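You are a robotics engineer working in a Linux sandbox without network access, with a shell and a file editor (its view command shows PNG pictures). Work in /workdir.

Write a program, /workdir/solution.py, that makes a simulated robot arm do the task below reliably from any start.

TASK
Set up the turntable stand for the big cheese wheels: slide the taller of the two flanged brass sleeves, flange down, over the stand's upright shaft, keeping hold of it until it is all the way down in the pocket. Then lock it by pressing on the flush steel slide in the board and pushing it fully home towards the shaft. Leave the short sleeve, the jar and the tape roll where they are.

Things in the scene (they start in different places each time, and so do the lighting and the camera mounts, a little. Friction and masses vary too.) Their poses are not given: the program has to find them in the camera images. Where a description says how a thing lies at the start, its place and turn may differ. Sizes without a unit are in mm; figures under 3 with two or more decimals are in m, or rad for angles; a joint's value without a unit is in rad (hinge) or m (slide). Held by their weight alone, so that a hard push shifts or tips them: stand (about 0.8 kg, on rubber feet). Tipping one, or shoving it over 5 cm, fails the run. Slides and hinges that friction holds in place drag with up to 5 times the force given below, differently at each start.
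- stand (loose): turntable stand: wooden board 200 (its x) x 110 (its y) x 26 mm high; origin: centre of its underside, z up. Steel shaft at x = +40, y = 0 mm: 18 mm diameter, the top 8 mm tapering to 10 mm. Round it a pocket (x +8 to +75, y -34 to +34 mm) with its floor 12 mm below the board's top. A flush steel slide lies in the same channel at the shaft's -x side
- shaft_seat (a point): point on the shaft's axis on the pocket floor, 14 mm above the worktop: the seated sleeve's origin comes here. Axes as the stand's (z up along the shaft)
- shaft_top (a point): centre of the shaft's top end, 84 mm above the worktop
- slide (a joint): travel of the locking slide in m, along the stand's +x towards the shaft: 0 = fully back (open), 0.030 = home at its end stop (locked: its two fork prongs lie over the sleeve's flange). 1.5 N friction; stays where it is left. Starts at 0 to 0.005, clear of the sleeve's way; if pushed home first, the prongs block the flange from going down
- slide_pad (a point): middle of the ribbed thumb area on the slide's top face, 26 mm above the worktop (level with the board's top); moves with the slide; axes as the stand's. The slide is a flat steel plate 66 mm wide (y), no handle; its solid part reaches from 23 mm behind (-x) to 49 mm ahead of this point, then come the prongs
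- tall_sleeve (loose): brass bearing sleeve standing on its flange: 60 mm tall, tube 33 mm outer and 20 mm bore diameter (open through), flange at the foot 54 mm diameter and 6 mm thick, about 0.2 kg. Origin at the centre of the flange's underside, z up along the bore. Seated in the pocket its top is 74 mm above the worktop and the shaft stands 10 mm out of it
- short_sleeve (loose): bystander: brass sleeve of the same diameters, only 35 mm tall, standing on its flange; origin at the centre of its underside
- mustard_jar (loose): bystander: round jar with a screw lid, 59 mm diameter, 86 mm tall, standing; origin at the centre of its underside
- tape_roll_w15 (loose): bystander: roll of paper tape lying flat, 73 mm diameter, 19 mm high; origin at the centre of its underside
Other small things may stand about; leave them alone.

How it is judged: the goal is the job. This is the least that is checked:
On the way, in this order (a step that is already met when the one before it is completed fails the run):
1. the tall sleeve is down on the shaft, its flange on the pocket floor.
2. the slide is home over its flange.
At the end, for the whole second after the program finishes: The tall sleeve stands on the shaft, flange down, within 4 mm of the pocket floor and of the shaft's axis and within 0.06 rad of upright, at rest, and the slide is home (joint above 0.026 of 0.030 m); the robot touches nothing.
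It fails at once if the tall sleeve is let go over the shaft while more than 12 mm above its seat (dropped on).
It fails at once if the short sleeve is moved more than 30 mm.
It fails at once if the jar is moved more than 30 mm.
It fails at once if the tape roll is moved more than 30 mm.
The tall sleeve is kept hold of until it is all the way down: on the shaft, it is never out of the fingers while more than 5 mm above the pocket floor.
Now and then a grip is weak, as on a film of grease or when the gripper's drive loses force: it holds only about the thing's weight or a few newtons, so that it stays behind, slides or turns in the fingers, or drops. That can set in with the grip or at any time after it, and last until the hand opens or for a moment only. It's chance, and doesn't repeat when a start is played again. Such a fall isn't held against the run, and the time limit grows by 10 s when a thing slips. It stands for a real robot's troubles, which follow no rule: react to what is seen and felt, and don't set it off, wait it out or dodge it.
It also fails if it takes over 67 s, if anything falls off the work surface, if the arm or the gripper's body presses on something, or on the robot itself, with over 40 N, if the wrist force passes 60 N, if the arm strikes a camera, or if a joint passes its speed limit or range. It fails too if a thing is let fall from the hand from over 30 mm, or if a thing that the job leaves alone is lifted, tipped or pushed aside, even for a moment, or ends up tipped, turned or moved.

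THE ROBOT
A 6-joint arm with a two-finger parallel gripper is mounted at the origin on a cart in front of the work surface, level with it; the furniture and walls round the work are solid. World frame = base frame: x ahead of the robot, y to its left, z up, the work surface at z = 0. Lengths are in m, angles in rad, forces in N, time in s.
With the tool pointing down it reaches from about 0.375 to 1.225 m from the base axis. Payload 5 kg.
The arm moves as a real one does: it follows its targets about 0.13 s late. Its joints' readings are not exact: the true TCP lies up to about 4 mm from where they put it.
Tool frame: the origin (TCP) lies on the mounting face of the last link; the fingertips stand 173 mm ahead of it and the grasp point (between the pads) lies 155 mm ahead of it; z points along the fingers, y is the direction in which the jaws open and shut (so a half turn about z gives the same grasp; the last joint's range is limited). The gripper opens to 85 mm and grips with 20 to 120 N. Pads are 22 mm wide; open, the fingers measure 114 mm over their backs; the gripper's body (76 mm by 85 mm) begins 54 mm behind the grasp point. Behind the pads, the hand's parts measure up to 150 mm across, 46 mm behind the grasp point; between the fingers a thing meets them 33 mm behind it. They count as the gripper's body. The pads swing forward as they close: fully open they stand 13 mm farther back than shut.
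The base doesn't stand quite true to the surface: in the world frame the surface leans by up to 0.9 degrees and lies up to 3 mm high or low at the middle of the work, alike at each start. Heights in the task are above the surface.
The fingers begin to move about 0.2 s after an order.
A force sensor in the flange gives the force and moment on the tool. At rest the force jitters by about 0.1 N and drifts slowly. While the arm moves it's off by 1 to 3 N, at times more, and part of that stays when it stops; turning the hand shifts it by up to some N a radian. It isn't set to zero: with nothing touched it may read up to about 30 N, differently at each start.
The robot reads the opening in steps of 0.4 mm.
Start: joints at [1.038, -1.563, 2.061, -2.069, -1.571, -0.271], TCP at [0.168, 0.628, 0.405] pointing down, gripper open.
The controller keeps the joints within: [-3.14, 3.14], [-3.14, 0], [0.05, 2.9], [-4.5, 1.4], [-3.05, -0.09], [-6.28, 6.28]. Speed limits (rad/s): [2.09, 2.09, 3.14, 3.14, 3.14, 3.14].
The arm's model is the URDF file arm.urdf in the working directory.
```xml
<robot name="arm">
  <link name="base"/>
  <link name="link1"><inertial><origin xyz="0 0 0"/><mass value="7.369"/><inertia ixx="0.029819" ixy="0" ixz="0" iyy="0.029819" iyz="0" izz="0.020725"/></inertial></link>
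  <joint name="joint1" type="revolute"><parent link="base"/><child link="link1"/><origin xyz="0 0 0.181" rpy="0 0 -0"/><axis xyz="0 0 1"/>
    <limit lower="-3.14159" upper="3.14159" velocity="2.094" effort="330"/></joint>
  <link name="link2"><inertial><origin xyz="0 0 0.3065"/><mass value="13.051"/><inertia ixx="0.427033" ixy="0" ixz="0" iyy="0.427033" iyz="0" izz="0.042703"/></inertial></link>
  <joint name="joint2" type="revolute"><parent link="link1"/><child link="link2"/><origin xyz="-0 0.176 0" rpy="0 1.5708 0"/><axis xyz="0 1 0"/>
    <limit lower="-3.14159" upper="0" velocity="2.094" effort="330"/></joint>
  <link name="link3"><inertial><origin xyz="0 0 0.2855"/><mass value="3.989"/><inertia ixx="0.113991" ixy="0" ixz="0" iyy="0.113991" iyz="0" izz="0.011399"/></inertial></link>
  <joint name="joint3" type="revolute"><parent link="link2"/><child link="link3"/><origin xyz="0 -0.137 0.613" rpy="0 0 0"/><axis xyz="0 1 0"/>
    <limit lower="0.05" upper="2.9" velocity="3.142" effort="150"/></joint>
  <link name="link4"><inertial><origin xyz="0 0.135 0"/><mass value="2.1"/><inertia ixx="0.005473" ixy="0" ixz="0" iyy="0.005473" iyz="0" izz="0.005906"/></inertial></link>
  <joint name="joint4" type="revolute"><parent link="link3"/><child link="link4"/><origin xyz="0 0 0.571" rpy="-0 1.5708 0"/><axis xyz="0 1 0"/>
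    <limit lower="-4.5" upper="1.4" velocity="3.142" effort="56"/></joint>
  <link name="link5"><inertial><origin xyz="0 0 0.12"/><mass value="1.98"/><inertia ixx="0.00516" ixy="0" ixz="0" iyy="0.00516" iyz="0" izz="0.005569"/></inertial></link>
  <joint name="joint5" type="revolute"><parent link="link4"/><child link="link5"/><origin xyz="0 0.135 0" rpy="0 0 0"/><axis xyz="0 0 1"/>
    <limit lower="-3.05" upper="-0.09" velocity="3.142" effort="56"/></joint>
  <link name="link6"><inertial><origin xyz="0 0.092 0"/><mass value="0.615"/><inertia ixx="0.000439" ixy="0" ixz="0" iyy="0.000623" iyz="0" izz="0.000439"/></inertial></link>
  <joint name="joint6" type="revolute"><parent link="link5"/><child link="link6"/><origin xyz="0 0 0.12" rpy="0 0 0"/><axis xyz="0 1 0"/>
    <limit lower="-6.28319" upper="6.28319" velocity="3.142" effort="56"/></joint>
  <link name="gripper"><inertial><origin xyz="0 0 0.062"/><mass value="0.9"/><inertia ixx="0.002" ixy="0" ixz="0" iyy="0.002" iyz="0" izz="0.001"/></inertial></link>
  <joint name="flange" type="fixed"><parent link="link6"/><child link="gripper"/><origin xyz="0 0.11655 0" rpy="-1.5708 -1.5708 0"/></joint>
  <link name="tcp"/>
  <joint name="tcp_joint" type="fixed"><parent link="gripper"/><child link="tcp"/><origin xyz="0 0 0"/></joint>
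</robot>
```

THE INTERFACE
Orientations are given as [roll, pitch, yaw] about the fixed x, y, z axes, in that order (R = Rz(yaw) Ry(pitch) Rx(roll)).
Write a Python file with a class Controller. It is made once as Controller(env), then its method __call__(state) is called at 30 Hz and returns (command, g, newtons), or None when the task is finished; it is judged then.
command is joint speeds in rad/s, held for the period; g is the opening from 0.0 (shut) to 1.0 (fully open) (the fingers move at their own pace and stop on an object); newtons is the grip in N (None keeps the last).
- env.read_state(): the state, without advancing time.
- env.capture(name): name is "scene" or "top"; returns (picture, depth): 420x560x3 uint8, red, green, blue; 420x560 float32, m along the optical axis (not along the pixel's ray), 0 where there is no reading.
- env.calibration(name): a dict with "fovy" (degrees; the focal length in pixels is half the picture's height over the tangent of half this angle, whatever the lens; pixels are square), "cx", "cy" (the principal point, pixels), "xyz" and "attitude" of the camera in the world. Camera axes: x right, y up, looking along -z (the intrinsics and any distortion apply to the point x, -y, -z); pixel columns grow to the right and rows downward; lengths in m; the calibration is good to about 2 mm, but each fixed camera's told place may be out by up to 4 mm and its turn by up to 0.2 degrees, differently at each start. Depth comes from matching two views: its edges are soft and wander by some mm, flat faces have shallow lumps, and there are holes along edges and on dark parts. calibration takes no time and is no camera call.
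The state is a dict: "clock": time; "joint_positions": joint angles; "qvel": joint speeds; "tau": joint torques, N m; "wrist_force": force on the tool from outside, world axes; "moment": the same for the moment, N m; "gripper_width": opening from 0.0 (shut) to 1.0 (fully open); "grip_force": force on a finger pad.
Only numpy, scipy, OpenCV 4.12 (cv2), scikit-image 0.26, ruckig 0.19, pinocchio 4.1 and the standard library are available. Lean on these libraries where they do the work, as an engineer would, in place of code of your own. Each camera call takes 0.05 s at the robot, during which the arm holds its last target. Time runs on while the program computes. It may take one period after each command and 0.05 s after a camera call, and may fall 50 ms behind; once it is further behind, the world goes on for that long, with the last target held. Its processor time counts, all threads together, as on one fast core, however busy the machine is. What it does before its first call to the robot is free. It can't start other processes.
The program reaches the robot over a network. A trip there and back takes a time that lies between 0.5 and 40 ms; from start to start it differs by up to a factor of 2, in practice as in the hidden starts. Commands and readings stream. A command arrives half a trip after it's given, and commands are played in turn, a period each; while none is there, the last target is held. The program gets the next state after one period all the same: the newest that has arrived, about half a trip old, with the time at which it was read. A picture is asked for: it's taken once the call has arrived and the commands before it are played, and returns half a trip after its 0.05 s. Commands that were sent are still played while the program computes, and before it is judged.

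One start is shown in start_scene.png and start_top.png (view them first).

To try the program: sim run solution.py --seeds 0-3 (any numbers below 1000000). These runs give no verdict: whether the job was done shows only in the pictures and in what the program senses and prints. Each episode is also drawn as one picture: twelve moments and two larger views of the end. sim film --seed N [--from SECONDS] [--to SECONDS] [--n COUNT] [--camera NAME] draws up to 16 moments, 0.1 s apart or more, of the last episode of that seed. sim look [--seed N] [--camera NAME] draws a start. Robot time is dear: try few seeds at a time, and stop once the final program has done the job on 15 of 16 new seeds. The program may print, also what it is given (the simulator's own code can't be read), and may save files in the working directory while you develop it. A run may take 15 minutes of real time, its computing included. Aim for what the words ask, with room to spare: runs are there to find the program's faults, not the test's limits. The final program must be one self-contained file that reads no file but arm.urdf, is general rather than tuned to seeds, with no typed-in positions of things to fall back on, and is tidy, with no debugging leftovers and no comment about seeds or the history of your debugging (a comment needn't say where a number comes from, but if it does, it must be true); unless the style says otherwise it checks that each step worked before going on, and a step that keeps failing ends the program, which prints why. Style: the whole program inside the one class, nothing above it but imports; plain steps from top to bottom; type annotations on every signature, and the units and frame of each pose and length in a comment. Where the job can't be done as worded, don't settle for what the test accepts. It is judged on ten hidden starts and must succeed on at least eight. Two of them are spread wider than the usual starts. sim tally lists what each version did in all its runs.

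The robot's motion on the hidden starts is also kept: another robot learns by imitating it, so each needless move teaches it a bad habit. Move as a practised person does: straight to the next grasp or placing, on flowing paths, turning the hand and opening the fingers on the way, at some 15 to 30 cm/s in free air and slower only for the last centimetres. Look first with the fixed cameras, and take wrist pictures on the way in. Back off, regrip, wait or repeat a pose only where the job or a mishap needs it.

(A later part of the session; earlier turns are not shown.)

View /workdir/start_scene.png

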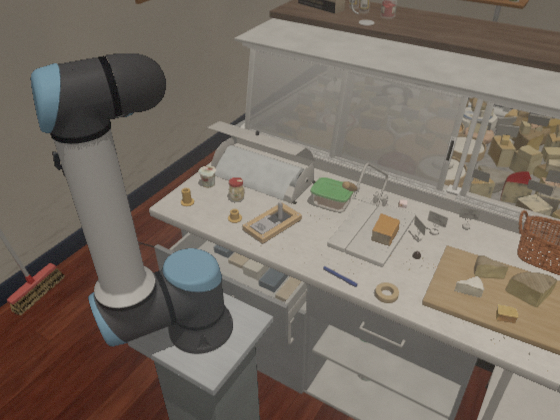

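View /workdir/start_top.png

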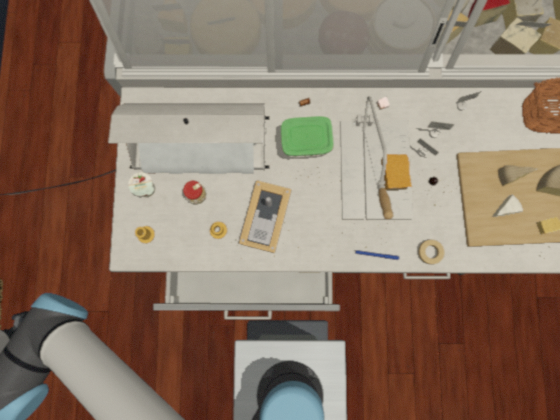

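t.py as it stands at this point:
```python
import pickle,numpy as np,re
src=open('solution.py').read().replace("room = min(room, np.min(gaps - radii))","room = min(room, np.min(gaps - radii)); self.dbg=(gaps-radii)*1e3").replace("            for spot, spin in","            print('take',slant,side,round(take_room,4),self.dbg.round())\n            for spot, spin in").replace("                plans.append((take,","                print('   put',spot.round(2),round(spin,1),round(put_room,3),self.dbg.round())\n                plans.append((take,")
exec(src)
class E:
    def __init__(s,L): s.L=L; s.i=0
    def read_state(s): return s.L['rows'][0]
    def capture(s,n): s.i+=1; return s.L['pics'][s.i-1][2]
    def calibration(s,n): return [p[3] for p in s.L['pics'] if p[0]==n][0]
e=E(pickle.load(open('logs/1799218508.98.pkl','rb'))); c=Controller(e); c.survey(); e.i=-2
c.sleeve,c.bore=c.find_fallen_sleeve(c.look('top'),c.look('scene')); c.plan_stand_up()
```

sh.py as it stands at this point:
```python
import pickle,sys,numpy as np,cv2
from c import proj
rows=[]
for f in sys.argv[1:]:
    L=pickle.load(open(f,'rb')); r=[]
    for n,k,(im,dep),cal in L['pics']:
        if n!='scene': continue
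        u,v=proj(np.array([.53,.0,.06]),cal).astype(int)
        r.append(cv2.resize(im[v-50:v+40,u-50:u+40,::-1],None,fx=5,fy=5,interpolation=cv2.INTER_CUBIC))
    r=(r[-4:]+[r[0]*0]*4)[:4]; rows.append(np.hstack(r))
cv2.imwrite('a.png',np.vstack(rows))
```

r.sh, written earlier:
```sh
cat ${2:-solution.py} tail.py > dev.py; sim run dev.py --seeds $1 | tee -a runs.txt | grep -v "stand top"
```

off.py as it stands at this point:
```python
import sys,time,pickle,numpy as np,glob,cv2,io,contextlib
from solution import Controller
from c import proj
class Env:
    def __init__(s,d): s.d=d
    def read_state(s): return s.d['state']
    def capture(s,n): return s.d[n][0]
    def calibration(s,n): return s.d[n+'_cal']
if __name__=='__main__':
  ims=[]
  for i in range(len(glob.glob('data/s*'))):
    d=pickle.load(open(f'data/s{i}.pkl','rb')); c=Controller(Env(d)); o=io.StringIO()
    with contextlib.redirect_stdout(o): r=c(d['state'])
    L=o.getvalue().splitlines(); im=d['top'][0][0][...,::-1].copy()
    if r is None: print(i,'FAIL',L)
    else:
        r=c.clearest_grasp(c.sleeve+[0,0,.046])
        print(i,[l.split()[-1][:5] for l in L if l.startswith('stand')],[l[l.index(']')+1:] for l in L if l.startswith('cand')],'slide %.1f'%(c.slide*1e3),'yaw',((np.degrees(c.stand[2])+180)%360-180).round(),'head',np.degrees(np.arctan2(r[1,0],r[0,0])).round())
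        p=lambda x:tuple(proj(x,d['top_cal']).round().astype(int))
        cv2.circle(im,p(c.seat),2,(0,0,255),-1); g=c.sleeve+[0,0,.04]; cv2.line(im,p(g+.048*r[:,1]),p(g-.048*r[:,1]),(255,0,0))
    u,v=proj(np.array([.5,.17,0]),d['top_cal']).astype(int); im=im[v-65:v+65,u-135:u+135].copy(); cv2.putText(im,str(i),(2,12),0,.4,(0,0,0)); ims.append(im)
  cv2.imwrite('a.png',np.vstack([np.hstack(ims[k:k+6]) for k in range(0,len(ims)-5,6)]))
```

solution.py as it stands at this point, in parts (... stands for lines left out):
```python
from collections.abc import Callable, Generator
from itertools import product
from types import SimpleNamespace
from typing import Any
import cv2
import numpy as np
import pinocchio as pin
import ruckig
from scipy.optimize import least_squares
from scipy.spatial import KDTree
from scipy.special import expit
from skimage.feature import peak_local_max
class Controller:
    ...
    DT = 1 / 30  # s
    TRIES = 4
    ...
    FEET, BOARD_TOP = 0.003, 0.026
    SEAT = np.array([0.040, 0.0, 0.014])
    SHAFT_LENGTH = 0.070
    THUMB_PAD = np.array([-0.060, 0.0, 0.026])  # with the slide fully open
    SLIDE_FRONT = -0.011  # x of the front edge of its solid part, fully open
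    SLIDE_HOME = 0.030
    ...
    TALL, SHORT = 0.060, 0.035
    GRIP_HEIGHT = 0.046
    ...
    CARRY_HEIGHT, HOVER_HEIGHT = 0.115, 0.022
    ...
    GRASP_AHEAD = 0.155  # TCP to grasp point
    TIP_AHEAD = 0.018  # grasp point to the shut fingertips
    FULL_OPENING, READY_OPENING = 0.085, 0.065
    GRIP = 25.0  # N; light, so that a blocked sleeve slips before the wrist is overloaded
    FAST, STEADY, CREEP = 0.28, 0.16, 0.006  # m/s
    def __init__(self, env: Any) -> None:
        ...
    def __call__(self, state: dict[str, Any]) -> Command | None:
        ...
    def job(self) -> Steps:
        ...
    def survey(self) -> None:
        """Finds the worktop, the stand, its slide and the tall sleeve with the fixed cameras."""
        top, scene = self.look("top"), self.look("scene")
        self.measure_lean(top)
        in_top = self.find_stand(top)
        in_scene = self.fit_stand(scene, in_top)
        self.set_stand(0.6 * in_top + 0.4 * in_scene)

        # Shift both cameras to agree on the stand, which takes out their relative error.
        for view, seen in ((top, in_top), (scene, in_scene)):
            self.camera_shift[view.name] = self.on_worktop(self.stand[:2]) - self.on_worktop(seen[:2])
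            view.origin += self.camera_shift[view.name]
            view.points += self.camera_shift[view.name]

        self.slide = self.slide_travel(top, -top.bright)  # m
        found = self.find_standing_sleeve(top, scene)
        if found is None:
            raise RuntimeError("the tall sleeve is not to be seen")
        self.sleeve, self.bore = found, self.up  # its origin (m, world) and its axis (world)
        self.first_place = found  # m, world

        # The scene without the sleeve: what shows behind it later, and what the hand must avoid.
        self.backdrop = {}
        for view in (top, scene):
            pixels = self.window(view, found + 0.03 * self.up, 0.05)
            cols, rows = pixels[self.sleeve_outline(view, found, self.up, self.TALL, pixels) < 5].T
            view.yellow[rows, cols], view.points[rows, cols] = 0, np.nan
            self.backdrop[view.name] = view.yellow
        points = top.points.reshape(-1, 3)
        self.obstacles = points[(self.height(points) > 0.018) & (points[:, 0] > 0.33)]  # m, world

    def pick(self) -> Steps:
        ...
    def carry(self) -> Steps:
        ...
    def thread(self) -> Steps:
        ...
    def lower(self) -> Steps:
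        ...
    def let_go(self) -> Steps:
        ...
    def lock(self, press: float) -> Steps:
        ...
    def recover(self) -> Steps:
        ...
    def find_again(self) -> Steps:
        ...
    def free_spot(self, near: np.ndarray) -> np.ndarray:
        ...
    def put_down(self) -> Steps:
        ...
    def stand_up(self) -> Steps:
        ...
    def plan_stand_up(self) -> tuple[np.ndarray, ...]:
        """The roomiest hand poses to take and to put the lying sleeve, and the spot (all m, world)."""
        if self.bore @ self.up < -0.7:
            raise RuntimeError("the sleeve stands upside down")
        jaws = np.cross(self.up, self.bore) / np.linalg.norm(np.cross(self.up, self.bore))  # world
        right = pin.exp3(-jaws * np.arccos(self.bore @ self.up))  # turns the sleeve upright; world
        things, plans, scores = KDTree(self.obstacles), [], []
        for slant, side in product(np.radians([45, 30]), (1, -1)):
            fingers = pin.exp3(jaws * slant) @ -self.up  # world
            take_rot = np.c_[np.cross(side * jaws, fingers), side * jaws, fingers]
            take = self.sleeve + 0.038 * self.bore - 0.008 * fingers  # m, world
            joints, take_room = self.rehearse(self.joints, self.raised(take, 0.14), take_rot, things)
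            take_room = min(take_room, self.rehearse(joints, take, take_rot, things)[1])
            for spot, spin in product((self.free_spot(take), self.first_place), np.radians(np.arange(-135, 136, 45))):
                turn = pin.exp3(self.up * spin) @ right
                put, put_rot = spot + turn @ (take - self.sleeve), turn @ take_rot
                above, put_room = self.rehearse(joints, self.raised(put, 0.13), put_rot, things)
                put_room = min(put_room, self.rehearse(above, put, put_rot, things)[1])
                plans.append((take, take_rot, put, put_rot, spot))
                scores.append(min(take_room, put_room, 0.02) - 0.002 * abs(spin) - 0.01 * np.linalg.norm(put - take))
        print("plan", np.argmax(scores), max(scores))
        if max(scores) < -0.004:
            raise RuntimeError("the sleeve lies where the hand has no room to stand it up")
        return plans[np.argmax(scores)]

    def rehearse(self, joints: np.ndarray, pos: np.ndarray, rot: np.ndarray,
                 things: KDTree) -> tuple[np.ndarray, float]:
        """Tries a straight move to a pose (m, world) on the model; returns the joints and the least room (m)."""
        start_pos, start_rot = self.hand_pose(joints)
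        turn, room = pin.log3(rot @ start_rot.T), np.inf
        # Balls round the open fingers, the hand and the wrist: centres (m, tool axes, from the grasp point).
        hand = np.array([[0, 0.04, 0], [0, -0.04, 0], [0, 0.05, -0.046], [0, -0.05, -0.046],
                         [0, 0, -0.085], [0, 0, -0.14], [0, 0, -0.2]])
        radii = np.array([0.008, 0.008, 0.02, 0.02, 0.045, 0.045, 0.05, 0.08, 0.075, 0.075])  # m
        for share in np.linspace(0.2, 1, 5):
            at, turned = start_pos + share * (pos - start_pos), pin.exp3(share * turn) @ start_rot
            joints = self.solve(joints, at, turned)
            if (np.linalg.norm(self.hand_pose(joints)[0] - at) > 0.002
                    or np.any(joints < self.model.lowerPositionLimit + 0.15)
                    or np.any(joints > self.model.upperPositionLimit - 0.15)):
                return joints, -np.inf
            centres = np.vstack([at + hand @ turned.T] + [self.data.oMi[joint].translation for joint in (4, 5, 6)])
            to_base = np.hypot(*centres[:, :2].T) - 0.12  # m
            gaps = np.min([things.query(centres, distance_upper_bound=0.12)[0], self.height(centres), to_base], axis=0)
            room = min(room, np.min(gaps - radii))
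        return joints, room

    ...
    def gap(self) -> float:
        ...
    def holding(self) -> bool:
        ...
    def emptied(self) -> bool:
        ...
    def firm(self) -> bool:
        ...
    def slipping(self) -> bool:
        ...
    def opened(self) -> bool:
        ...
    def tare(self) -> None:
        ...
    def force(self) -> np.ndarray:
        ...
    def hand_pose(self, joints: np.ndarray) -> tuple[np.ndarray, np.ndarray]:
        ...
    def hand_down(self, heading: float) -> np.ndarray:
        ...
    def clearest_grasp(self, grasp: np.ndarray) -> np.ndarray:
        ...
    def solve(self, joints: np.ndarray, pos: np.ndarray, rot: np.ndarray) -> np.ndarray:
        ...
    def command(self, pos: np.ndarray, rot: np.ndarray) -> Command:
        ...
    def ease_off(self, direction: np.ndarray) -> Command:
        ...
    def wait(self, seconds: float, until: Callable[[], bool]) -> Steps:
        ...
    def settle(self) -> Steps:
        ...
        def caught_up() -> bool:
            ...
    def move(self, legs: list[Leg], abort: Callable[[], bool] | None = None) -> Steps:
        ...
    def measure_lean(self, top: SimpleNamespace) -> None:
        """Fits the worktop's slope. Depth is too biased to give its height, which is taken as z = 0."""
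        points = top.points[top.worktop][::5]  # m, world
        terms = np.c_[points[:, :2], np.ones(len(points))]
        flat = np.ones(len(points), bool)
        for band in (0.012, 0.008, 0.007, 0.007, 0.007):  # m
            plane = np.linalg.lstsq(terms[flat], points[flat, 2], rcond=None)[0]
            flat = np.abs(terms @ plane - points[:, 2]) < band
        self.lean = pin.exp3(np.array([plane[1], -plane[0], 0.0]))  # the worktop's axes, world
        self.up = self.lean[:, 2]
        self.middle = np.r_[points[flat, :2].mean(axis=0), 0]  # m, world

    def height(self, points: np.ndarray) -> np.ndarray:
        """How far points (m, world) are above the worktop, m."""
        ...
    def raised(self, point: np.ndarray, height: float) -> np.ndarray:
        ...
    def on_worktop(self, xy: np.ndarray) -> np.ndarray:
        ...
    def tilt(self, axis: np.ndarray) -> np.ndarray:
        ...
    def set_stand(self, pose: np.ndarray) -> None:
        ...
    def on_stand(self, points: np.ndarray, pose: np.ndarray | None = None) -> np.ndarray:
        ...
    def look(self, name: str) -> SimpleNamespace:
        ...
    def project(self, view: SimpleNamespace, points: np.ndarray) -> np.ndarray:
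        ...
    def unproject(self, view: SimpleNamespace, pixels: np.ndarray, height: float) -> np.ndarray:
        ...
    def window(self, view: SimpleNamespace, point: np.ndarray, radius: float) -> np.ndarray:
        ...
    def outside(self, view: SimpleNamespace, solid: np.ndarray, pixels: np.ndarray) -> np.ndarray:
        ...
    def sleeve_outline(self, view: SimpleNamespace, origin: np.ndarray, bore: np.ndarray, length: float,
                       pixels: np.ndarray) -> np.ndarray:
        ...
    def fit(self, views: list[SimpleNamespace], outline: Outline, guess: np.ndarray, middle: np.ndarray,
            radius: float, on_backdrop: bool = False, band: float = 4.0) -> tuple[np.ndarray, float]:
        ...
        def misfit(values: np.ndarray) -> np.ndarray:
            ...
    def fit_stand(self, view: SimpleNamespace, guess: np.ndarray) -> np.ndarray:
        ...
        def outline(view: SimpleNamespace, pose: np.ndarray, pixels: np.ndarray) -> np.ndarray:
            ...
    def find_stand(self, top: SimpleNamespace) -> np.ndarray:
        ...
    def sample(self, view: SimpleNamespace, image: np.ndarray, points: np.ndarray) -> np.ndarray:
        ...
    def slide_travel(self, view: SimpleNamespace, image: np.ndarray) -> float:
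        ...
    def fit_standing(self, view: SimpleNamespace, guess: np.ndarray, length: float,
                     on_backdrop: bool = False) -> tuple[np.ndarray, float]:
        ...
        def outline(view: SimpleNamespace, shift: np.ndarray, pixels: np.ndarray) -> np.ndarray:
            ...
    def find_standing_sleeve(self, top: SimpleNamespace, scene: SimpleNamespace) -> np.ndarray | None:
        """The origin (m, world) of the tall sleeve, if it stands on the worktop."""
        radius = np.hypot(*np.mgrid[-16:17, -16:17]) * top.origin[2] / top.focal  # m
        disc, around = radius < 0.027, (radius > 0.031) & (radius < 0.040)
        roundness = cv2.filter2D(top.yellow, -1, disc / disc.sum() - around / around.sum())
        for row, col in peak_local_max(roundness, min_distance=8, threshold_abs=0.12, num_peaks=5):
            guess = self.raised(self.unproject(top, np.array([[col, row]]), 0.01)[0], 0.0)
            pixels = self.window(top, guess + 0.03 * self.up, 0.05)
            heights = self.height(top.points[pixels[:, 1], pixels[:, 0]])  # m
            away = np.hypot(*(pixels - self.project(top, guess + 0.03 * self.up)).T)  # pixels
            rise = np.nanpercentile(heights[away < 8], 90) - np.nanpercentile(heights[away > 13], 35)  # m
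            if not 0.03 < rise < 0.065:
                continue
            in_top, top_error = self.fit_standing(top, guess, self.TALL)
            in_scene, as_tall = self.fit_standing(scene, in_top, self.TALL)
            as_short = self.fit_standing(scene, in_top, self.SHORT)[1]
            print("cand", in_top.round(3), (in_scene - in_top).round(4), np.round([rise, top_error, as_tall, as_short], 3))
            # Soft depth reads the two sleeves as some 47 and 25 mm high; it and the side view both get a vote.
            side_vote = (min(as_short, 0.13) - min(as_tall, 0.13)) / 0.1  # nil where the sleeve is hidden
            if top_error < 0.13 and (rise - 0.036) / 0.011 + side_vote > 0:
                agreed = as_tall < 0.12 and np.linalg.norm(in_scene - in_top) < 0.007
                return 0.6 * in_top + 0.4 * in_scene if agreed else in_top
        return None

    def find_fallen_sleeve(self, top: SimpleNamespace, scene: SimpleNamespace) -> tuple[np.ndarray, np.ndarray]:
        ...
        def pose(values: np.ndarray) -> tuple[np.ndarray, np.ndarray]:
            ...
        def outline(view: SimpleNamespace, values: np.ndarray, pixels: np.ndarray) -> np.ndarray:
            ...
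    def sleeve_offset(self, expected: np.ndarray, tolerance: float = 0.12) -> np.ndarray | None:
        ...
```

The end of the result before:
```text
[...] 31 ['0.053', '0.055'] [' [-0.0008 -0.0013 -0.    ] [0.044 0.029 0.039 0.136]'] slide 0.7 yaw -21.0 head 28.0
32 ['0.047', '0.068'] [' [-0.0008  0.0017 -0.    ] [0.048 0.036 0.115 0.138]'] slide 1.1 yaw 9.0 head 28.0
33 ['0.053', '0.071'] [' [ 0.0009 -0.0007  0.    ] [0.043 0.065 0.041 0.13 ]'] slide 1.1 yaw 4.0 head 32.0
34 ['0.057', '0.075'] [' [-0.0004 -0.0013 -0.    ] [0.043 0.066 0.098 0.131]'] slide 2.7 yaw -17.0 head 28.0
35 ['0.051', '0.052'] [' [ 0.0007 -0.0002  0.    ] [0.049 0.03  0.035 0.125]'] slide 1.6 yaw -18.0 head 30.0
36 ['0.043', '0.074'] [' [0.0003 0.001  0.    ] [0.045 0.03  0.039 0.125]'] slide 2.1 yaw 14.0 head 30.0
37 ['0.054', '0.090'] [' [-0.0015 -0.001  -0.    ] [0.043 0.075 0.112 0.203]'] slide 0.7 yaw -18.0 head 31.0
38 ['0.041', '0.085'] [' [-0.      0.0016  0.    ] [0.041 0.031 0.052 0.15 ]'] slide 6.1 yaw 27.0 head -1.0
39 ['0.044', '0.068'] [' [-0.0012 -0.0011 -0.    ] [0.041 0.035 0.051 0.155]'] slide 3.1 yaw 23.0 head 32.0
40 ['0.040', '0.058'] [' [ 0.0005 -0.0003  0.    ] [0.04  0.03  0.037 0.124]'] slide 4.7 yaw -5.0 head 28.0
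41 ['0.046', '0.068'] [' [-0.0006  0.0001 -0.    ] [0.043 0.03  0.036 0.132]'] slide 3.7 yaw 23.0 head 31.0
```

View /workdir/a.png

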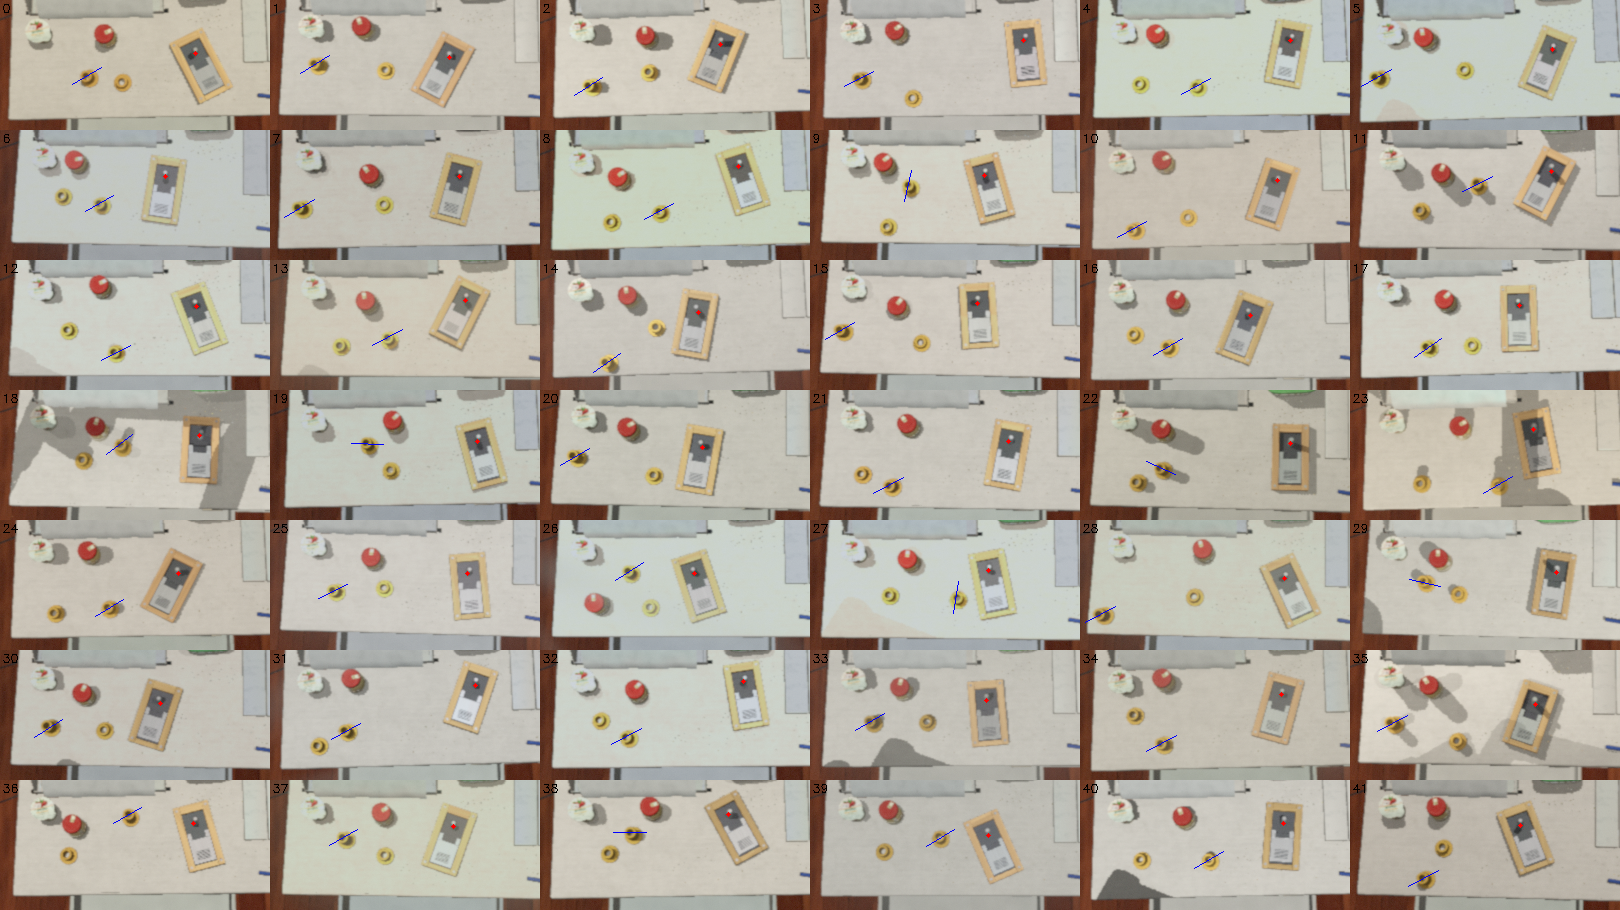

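```bash
cd /workdir; python3 - <<'E'
s=open('solution.py').read()
def rep(a,b,n=1):
    global s
    assert s.count(a)==n,(a,s.count(a)); s=s.replace(a,b)
rep("""            rise = np.nanpercentile(heights[away < 8], 90) - np.nanpercentile(heights[away > 13], 35)  # m
            if not 0.03 < rise < 0.065:
                continue
""","""            on_it, beside = heights[(away < 8) & (heights > -0.02)], heights[(away > 13) & (np.abs(heights) < 0.02)]
            if len(on_it) == 0 or len(beside) == 0:
                continue
            rise = np.percentile(on_it, 90) - np.percentile(beside, 35)  # m
            if not 0.03 < rise < 0.065:
                continue
""")
rep("""        points = top.points.reshape(-1, 3)
        self.obstacles = points[(self.height(points) > 0.018) & (points[:, 0] > 0.33)]  # m, world
""","""        raised = np.uint8((self.height(top.points) > 0.018) & (top.points[..., 0] > 0.33))
        self.obstacles = top.points[(raised & cv2.medianBlur(raised, 3)) > 0]  # m, world
""")
rep("""            view.points += self.camera_shift[view.name]
""","""            view.points += self.camera_shift[view.name]
""")
rep("""        self.middle = np.r_[points[flat, :2].mean(axis=0), 0]  # m, world
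""","""        self.middle = np.r_[points[flat, :2].mean(axis=0), 0]  # m, world
        bias = points[flat, 2].mean()  # m
        top.points = top.origin + (top.points - top.origin) * top.origin[2] / (top.origin[2] - bias)
""")
rep("""Fits the worktop's slope. Depth is too biased to give its height, which is taken as z = 0.""","""Fits the worktop's slope, and rescales the biased depth so that its middle is at z = 0.""")
rep("np.radians([45, 30])","np.radians([45, 35, 25])")
rep("0.05, 0.08, 0.075, 0.075])","0.05, 0.07, 0.07, 0.07])")
rep("""            for spot, spin in product((self.free_spot(take), self.first_place), np.radians(np.arange(-135, 136, 45))):
""","""            if take_room < 0:
                continue
            for spot, spin in product((self.free_spot(take), self.first_place), np.radians(np.arange(-150, 151, 30))):
""")
rep("""        print("plan", np.argmax(scores), max(scores))
        if max(scores) < -0.004:
""","""        print("plan", max(scores, default=-1))
        if max(scores, default=-np.inf) < -0.005:
""")
open('solution.py','w').write(s)
E
python3 off.py | awk '{print $1,$(NF-9),$(NF-8),$(NF-7),$(NF-6),$NF}' | column -c 200
cat > t.py <<'E'
from off import *
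rng=np.random.default_rng(0); ok=n=0
for i in range(42):
    d=pickle.load(open(f'data/s{i}.pkl','rb')); c=Controller(Env(d)); o=io.StringIO(); res=[]
    with contextlib.redirect_stdout(o):
        c.survey(); c.rot=c.hand_down(c.sight_heading); c.joints=c.solve(c.solve(c.joints,c.pos,c.rot),c.pos,c.rot)
        for k in range(2):
            p=c.free_spot(c.first_place+rng.random()*(c.seat-c.first_place)+rng.normal(0,.03,3)); a=rng.random()*6.28
            c.bore=np.array([np.cos(a)*.982,np.sin(a)*.982,-.19]); c.sleeve=p-.025*c.bore*[1,1,0]+[0,0,.0265]; t=time.process_time(); n+=1
            try: c.plan_stand_up(); ok+=1; r='ok'
            except RuntimeError: r='NO'
            res.append((r,round(np.degrees(a)),p[:2].round(2).tolist(),o.getvalue().split()[-1][:6],round(time.process_time()-t,1)))
    if 'NO' in str(res) or i<2: print(i,res)
print(ok,n)
E
python3 t.py
```

```text
0 [('ok', 293, [0.51, 0.13], '0.0157', 0.3), ('ok', 336, [0.54, 0.11], '-0.002', 0.2)]
1 [('ok', 263, [0.5, 0.31], '0.0135', 0.5), ('ok', 152, [0.48, 0.35], '0.0151', 0.5)]
6 [('ok', 107, [0.47, 0.25], '0.0177', 0.5), ('NO', 38, [0.58, 0.18], '-1', 0.0)]
9 [('NO', 353, [0.56, 0.17], '-1', 0.0), ('ok', 296, [0.55, 0.17], '0.0172', 0.5)]
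11 [('ok', 273, [0.55, 0.11], '0.0155', 0.5), ('NO', 24, [0.55, 0.11], '-1', 0.0)]
12 [('ok', 93, [0.5, 0.16], '0.0176', 0.5), ('NO', 211, [0.44, 0.14], '-1', 0.0)]
15 [('NO', 253, [0.5, 0.4], '-1', 0.0), ('ok', 137, [0.54, 0.18], '0.0038', 0.3)]
20 [('ok', 217, [0.51, 0.38], '0.0149', 0.6), ('NO', 23, [0.53, 0.21], '-1', 0.0)]
22 [('NO', 59, [0.47, 0.32], '-1', 0.0), ('NO', 183, [0.5, 0.11], '-1', 0.0)]
26 [('NO', 41, [0.59, 0.26], '-1', 0.0), ('ok', 50, [0.54, 0.25], '-0.001', 0.2)]
28 [('ok', 276, [0.48, 0.31], '0.0175', 0.5), ('NO', 171, [0.38, 0.19], '-1', 0.0)]
29 [('NO', 336, [0.54, 0.15], '-1', 0.0), ('ok', 14, [0.5, 0.1], '0.0017', 0.2)]
30 [('ok', 293, [0.54, 0.23], '0.0153', 0.5), ('NO', 271, [0.46, 0.36], '-1', 0.0)]
32 [('ok', 243, [0.44, 0.25], '0.0147', 0.2), ('NO', 184, [0.46, 0.19], '-1', 0.0)]
33 [('ok', 200, [0.47, 0.38], '0.0159', 0.5), ('NO', 258, [0.49, 0.35], '-1', 0.0)]
34 [('NO', 207, [0.48, 0.13], '-1', 0.0), ('ok', 212, [0.52, 0.19], '0.0131', 0.2)]
36 [('NO', 351, [0.59, 0.2], '-1', 0.0), ('ok', 269, [0.59, 0.18], '0.0102', 0.5)]
39 [('ok', 153, [0.52, 0.16], '0.0157', 0.5), ('NO', 2, [0.52, 0.16], '-1', 0.0)]
40 [('ok', 62, [0.45, 0.13], '0.0162', 0.4), ('NO', 207, [0.47, 0.12], '-1', 0.0)]
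66 84
bash: column: command not found
```

```bash
cd /workdir; python3 off.py | grep -c FAIL; (cat solution.py fault.py; echo "SHARES=[.8,.95,.7,.85]") > f1.py;  rm logs/*; bash r.sh 21-24 f1.py
```

```text
0
seed 21: ran (35.28 s, 1.52 s of it while the program computed)
  peaks (forces smoothed over 0.04 s; joint_speed as a share of its limit): {'wrist_N': 32.04, 'joint_speed': 0.4}
  printed:
    cand [0.493 0.254 0.   ] [0.001  0.0028 0.    ] [0.044 0.069 0.096 0.135]
    FAULT at share 0.85
    recover 5.425 [0.55621111 0.00746691 0.16098868] 0.0 False
    fallen [0.5367 0.0146 0.0483] 0.0483 [-0.14 -0.99 -0.1 ] 0.048170224226206995 [0.059 0.03  0.03  0.08  0.048 0.048 0.048 0.111 0.03 ]
    plan -0.001376130766780255
    offset [3.6 3.1 0. ] along 4.6 0.0426654586711252
    offset [-0.8  2.  -0. ] along 0.3 0.05705680387337942
    lowered True 0.0007769831047875 28.7667
    touch -8.432421343441e-17 31.7333 0.00253219832942073
    pushed True 0.027034342853854566 0.02746780167057927 4.322712684437585 33.0333
    seen 0.03 [0.00118308 0.00213021 0.00934592]
    /workdir/logs/1799218828.80.pkl
seed 22: ran (25.96 s, 1.58 s of it while the program computed)
  peaks (forces smoothed over 0.04 s; joint_speed as a share of its limit): {'wrist_N': 28.66, 'joint_speed': 0.48}
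  printed:
    cand [0.534 0.269 0.   ] [-0.0071 -0.012  -0.0001] [0.047 0.046   inf   inf]
    FAULT at share 0.8
    recover 5.6083 [0.54660049 0.00185679 0.16827778] 0.0 False
    fallen [0.5478 0.0198 0.0256] 0.0257 [ 0.07 -0.15  0.99] 0.0628034224668702 [0.03  0.091 0.043 0.057 0.082 0.084 0.083 0.075 0.076]
    offset [ 0.  -1.9 -0. ] along -0.9 0.06134158919181448
    lowered True 0.0008735773656608492 19.8083
    touch 0.0005999999999999276 22.3417 0.0008710505919354237
    pushed True 0.02935818835716241 0.029128949408064576 2.9588634578307147 23.775
    seen 0.03 [-0.00071803 -0.0011735  -0.01590923]
    /workdir/logs/1799218828.76.pkl
seed 23: ran (36.33 s, 1.81 s of it while the program computed)
  peaks (forces smoothed over 0.04 s; joint_speed as a share of its limit): {'wrist_N': 28.78, 'joint_speed': 0.5}
  printed:
    cand [ 0.499  0.432 -0.001] [-0.0005  0.0011 -0.    ] [0.05  0.032 0.04  0.133]
    FAULT at share 0.95
    recover 5.55 [0.54972221 0.04360688 0.16306095] 0.0 False
    fallen [0.5463 0.0627 0.0405] 0.0407 [-0.16  0.98  0.07] 0.039090434170492 [0.041 0.036 0.036 0.074 0.021 0.02  0.02  0.092 0.037]
    plan 0.01245089600851906
    offset [ 1.5 -3.5  0. ] along -0.6 0.045067922249931024
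    offset [ 1.7 -0.6  0. ] along 1.2 0.05714499736968211
    lowered True -0.0006364110627897629 29.85
    touch 0.0010000000000000388 32.65 0.0019684374367644536
    pushed True 0.028281225013974 0.028031562563235544 1.8804967569233841 34.15
    seen 0.03 [-1.95919724e-04 -2.01256104e-05 -2.93599723e-03]
    /workdir/logs/1799218828.78.pkl
seed 24: ran (17.97 s, 1.48 s of it while the program computed)
  peaks (forces smoothed over 0.04 s; joint_speed as a share of its limit): {'wrist_N': 31.4, 'joint_speed': 0.28}
  printed:
    cand [0.517 0.282 0.   ] [ 0.0005 -0.0006  0.    ] [0.046 0.056 0.118 0.15 ]
    FAULT at share 0.95
    recover 5.1083 [0.54938614 0.0702905  0.15699414] 0.0 False
    fallen [0.5537 0.0682 0.0133] 0.0131 [-0.01  0.01  1.  ] 0.10264723415501134 [0.055 0.082 0.076 0.063 0.099 0.09  0.123 0.132 0.102]
    The sleeve slipped from the fingers and went down the shaft by itself.
    touch 0.00019999999999993244 14.325 0.002642089238070746
    pushed True 0.028142888580313174 0.02735791076192925 5.279117907730964 15.7917
    seen 0.03 [ 0.00010517 -0.00020546  0.00452463]
    /workdir/logs/1799218829.03.pkl
4 run
```

```bash
cd /workdir; sim film --seed 21 --from 10 --to 24 --n 16; sim tally | tail -3; python3 sh.py logs/*.pkl
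```

View /workdir/a.png

```text
picture: /workdir/pics/part_1_21.png
version 6, grab.py: 30 runs, on seeds 100-129; peak wrist force 0 N, highest fall 0 mm, largest shift of a thing to be left alone 0 mm
version 7, dev.py: 4 runs, on seeds 21-24; peak wrist force 32 N, highest fall 75 mm, largest shift of a thing to be left alone 0 mm
The program as it stands hasn't run.
```

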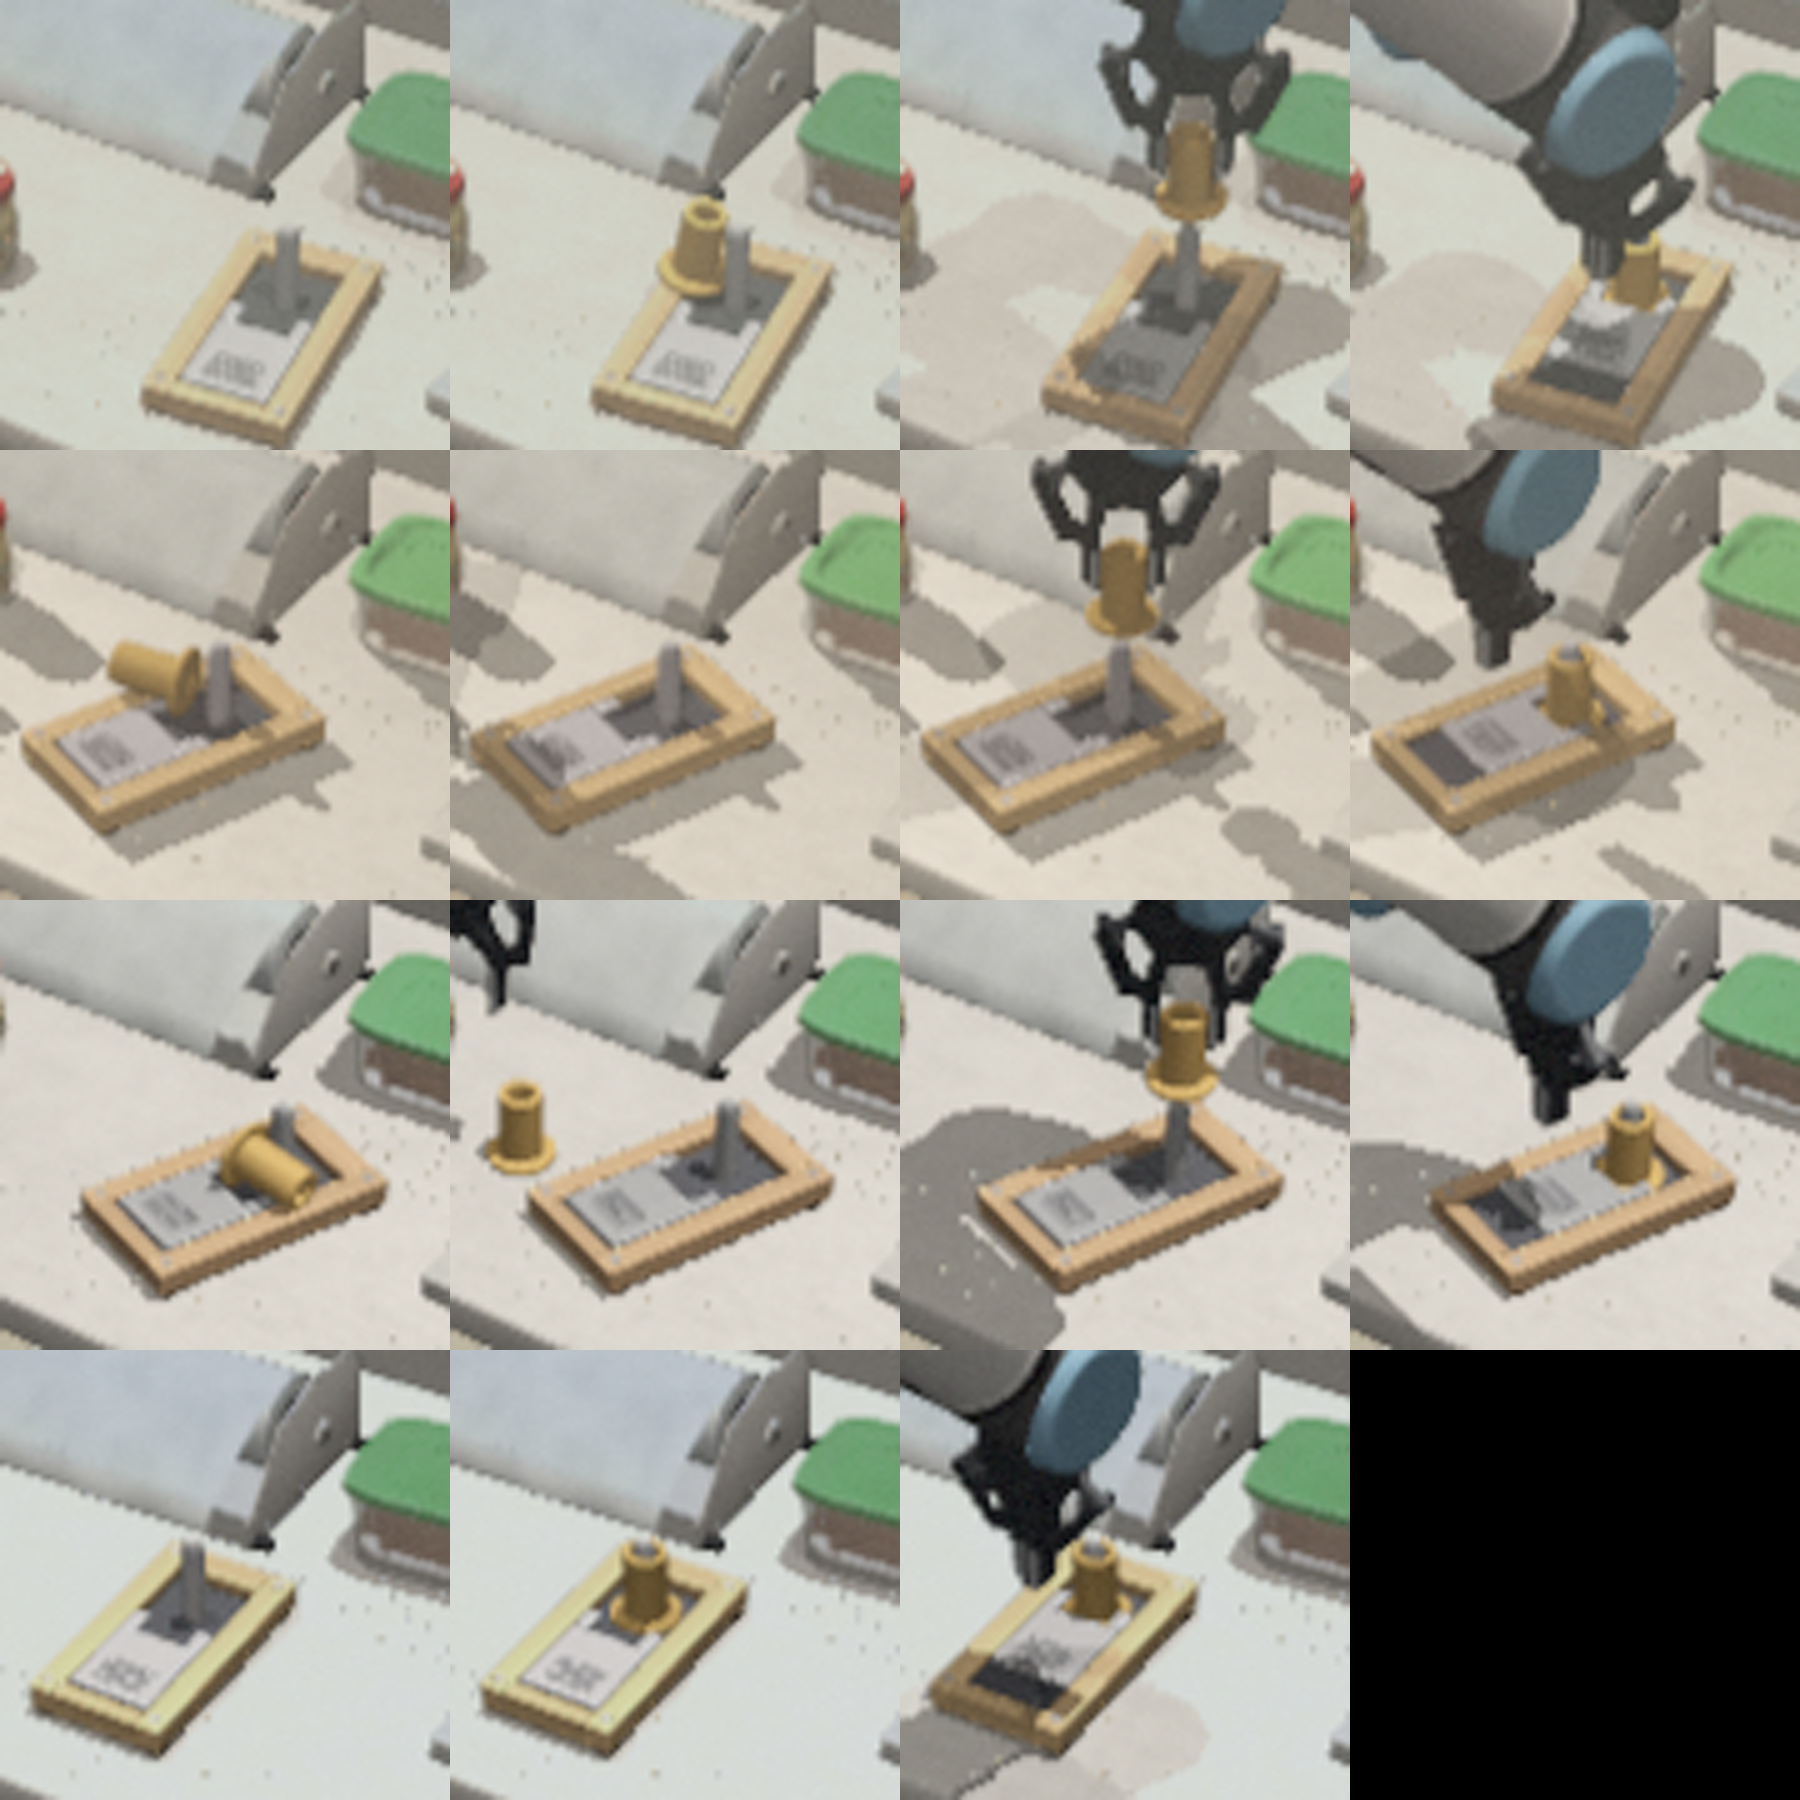

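```bash
cd /workdir; sed -i '/self.slide = min(self.slide, self.slide_travel/d' solution.py; rm logs/*
mk(){ (cat solution.py; printf '\n_Real=Controller\nclass Controller(_Real):\n'; cat) > $1; }
for e in 0.009 0.0042; do mk fa$e.py <<E
    def sleeve_offset(s,x,tolerance=.12):
        o=super().sleeve_offset(x,tolerance)
        if not hasattr(s,'hit') and o is not None: s.hit=1; o=o+$e*np.cross(s.up,s.sight)
        return o
E
done
mk fc.py <<'E'
    def slipping(s):
        if not hasattr(s,'hit') and np.linalg.norm((s.pos-s.seat)[:2])<.12: s.hit=1; return True
        return super().slipping()
E
mk fd.py <<'E'
    def pick(s):
        if not hasattr(s,'hit'): s.hit=1; s.GRIP_HEIGHT=.051
        r=yield from super().pick(); s.GRIP_HEIGHT=.046
        return r
    def lock(s,p):
        return (yield from super().lock(2.0 if p<21 else p))
E
bash r.sh 30 fa0.009.py; bash r.sh 31 fa0.0042.py; bash r.sh 32 fc.py; bash r.sh 33 fd.py
```

```text
seed 30: ran (17.62 s, 0.17 s of it while the program computed)
  peaks (forces smoothed over 0.04 s; joint_speed as a share of its limit): {'wrist_N': 28.33, 'joint_speed': 0.26}
  printed:
    cand [ 0.564  0.36  -0.   ] [0.0011 0.001  0.    ] [0.047 0.053 0.037 0.124]
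    offset [3.7 1.1 0. ] along 3.8 0.04945016688453395
    lowered True 0.06888972220372785 7.4
    offset [ 2.6 -9.4  0. ] along -2.1 0.049050712941477476
    lowered True -0.0009535182762306776 11.2917
    touch 0.00040000000000007575 13.8583 0.004134489285283496
    pushed True 0.027549996762077544 0.025865510714716503 4.2399005741875 15.3917
    seen 0.03 [-6.50473833e-05 -4.48040157e-04 -1.08616225e-02]
    /workdir/logs/1799218957.30.pkl
1 run
seed 31: ran (15.17 s, 0.14 s of it while the program computed)
  peaks (forces smoothed over 0.04 s; joint_speed as a share of its limit): {'wrist_N': 29.92, 'joint_speed': 0.31}
  printed:
    cand [0.501 0.28  0.   ] [-0.0031 -0.0007 -0.    ] [0.048 0.044 0.2   0.301]
    offset [-3.6 -1.2 -0.1] along -3.8 0.07970263937460902
    lowered True 0.0010598220309623388 9.025
    touch 0.0005999999999999738 11.5583 0.002878922949442794
    pushed True 0.027551966952684224 0.027121077050557205 3.6230454724776453 12.9917
    seen 0.028391522201967577 [ 0.00081333 -0.00152788 -0.00528007]
    /workdir/logs/1799219009.34.pkl
1 run
seed 32: ran (19.71 s, 0.18 s of it while the program computed)
  peaks (forces smoothed over 0.04 s; joint_speed as a share of its limit): {'wrist_N': 40.55, 'joint_speed': 0.37}
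  printed:
    cand [ 0.421  0.235 -0.001] [-0.0004 -0.0014 -0.    ] [0.041 0.027 0.036 0.131]
    recover 4.7167 [0.49289383 0.09655344 0.14330941] 25.032008131965995 True
    offset [-0.   1.8  0. ] along 0.9 0.047270429694748664
    offset [-2.1  3.1 -0. ] along -0.1 0.0636753628320632
    lowered True 0.0009531000814734722 13.4167
    touch 0.0001999999999999829 16.1833 0.004753109206571294
    pushed True 0.02545139564130672 0.025246890793428706 3.980409683427608 17.5167
    seen 0.03 [0.00035919 0.00039356 0.00221936]
    /workdir/logs/1799219054.24.pkl
1 run
seed 33: ran (21.92 s, 0.23 s of it while the program computed)
  peaks (forces smoothed over 0.04 s; joint_speed as a share of its limit): {'wrist_N': 46.08, 'joint_speed': 0.38}
  printed:
    numpy/_core/fromnumeric.py:3860: RuntimeWarning: Mean of empty slice.
      return _methods._mean(a, axis=axis, dtype=dtype,
    numpy/_core/_methods.py:144: RuntimeWarning: invalid value encountered in scalar divide
      ret = ret.dtype.type(ret / rcount)
    cand [ 0.521  0.444 -0.001] [ 0.0002 -0.0001  0.    ] [0.047 0.027 0.046 0.139]
    offset [-5.4 -5.7 -0.1] along -7.5 0.057681119875947845
    lowered True 0.004134979507893578 9.0
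    offset [-0.3 -0.3 -0. ] along -0.4 0.13932551192925247
    touch 0.0006000000000000827 11.7833 0.0010176117175150776
    pushed True 0.0 0.028982388282484922 nan 11.8167
    seen 0.01709441546851956 [0.001276   0.00071926 0.00569082]
    touch 0.0006000000000000626 14.1333 0.01709441546851956
    pushed False 0.01798166649034426 0.012905584531480437 3.1627281181420317 16.2
    seen 0.01970399587110012 [-5.27286671e-05 -1.49124002e-04 -7.75523663e-04]
    touch 0.0006000000000000626 18.525 0.01970399587110012
    pushed True 0.009491368156825459 0.010296004128899878 2.8687685995067658 19.6917
    seen 0.029603582210761755 [7.50731934e-07 9.52681598e-07 1.15185920e-03]
    /workdir/logs/1799219102.63.pkl
1 run
```

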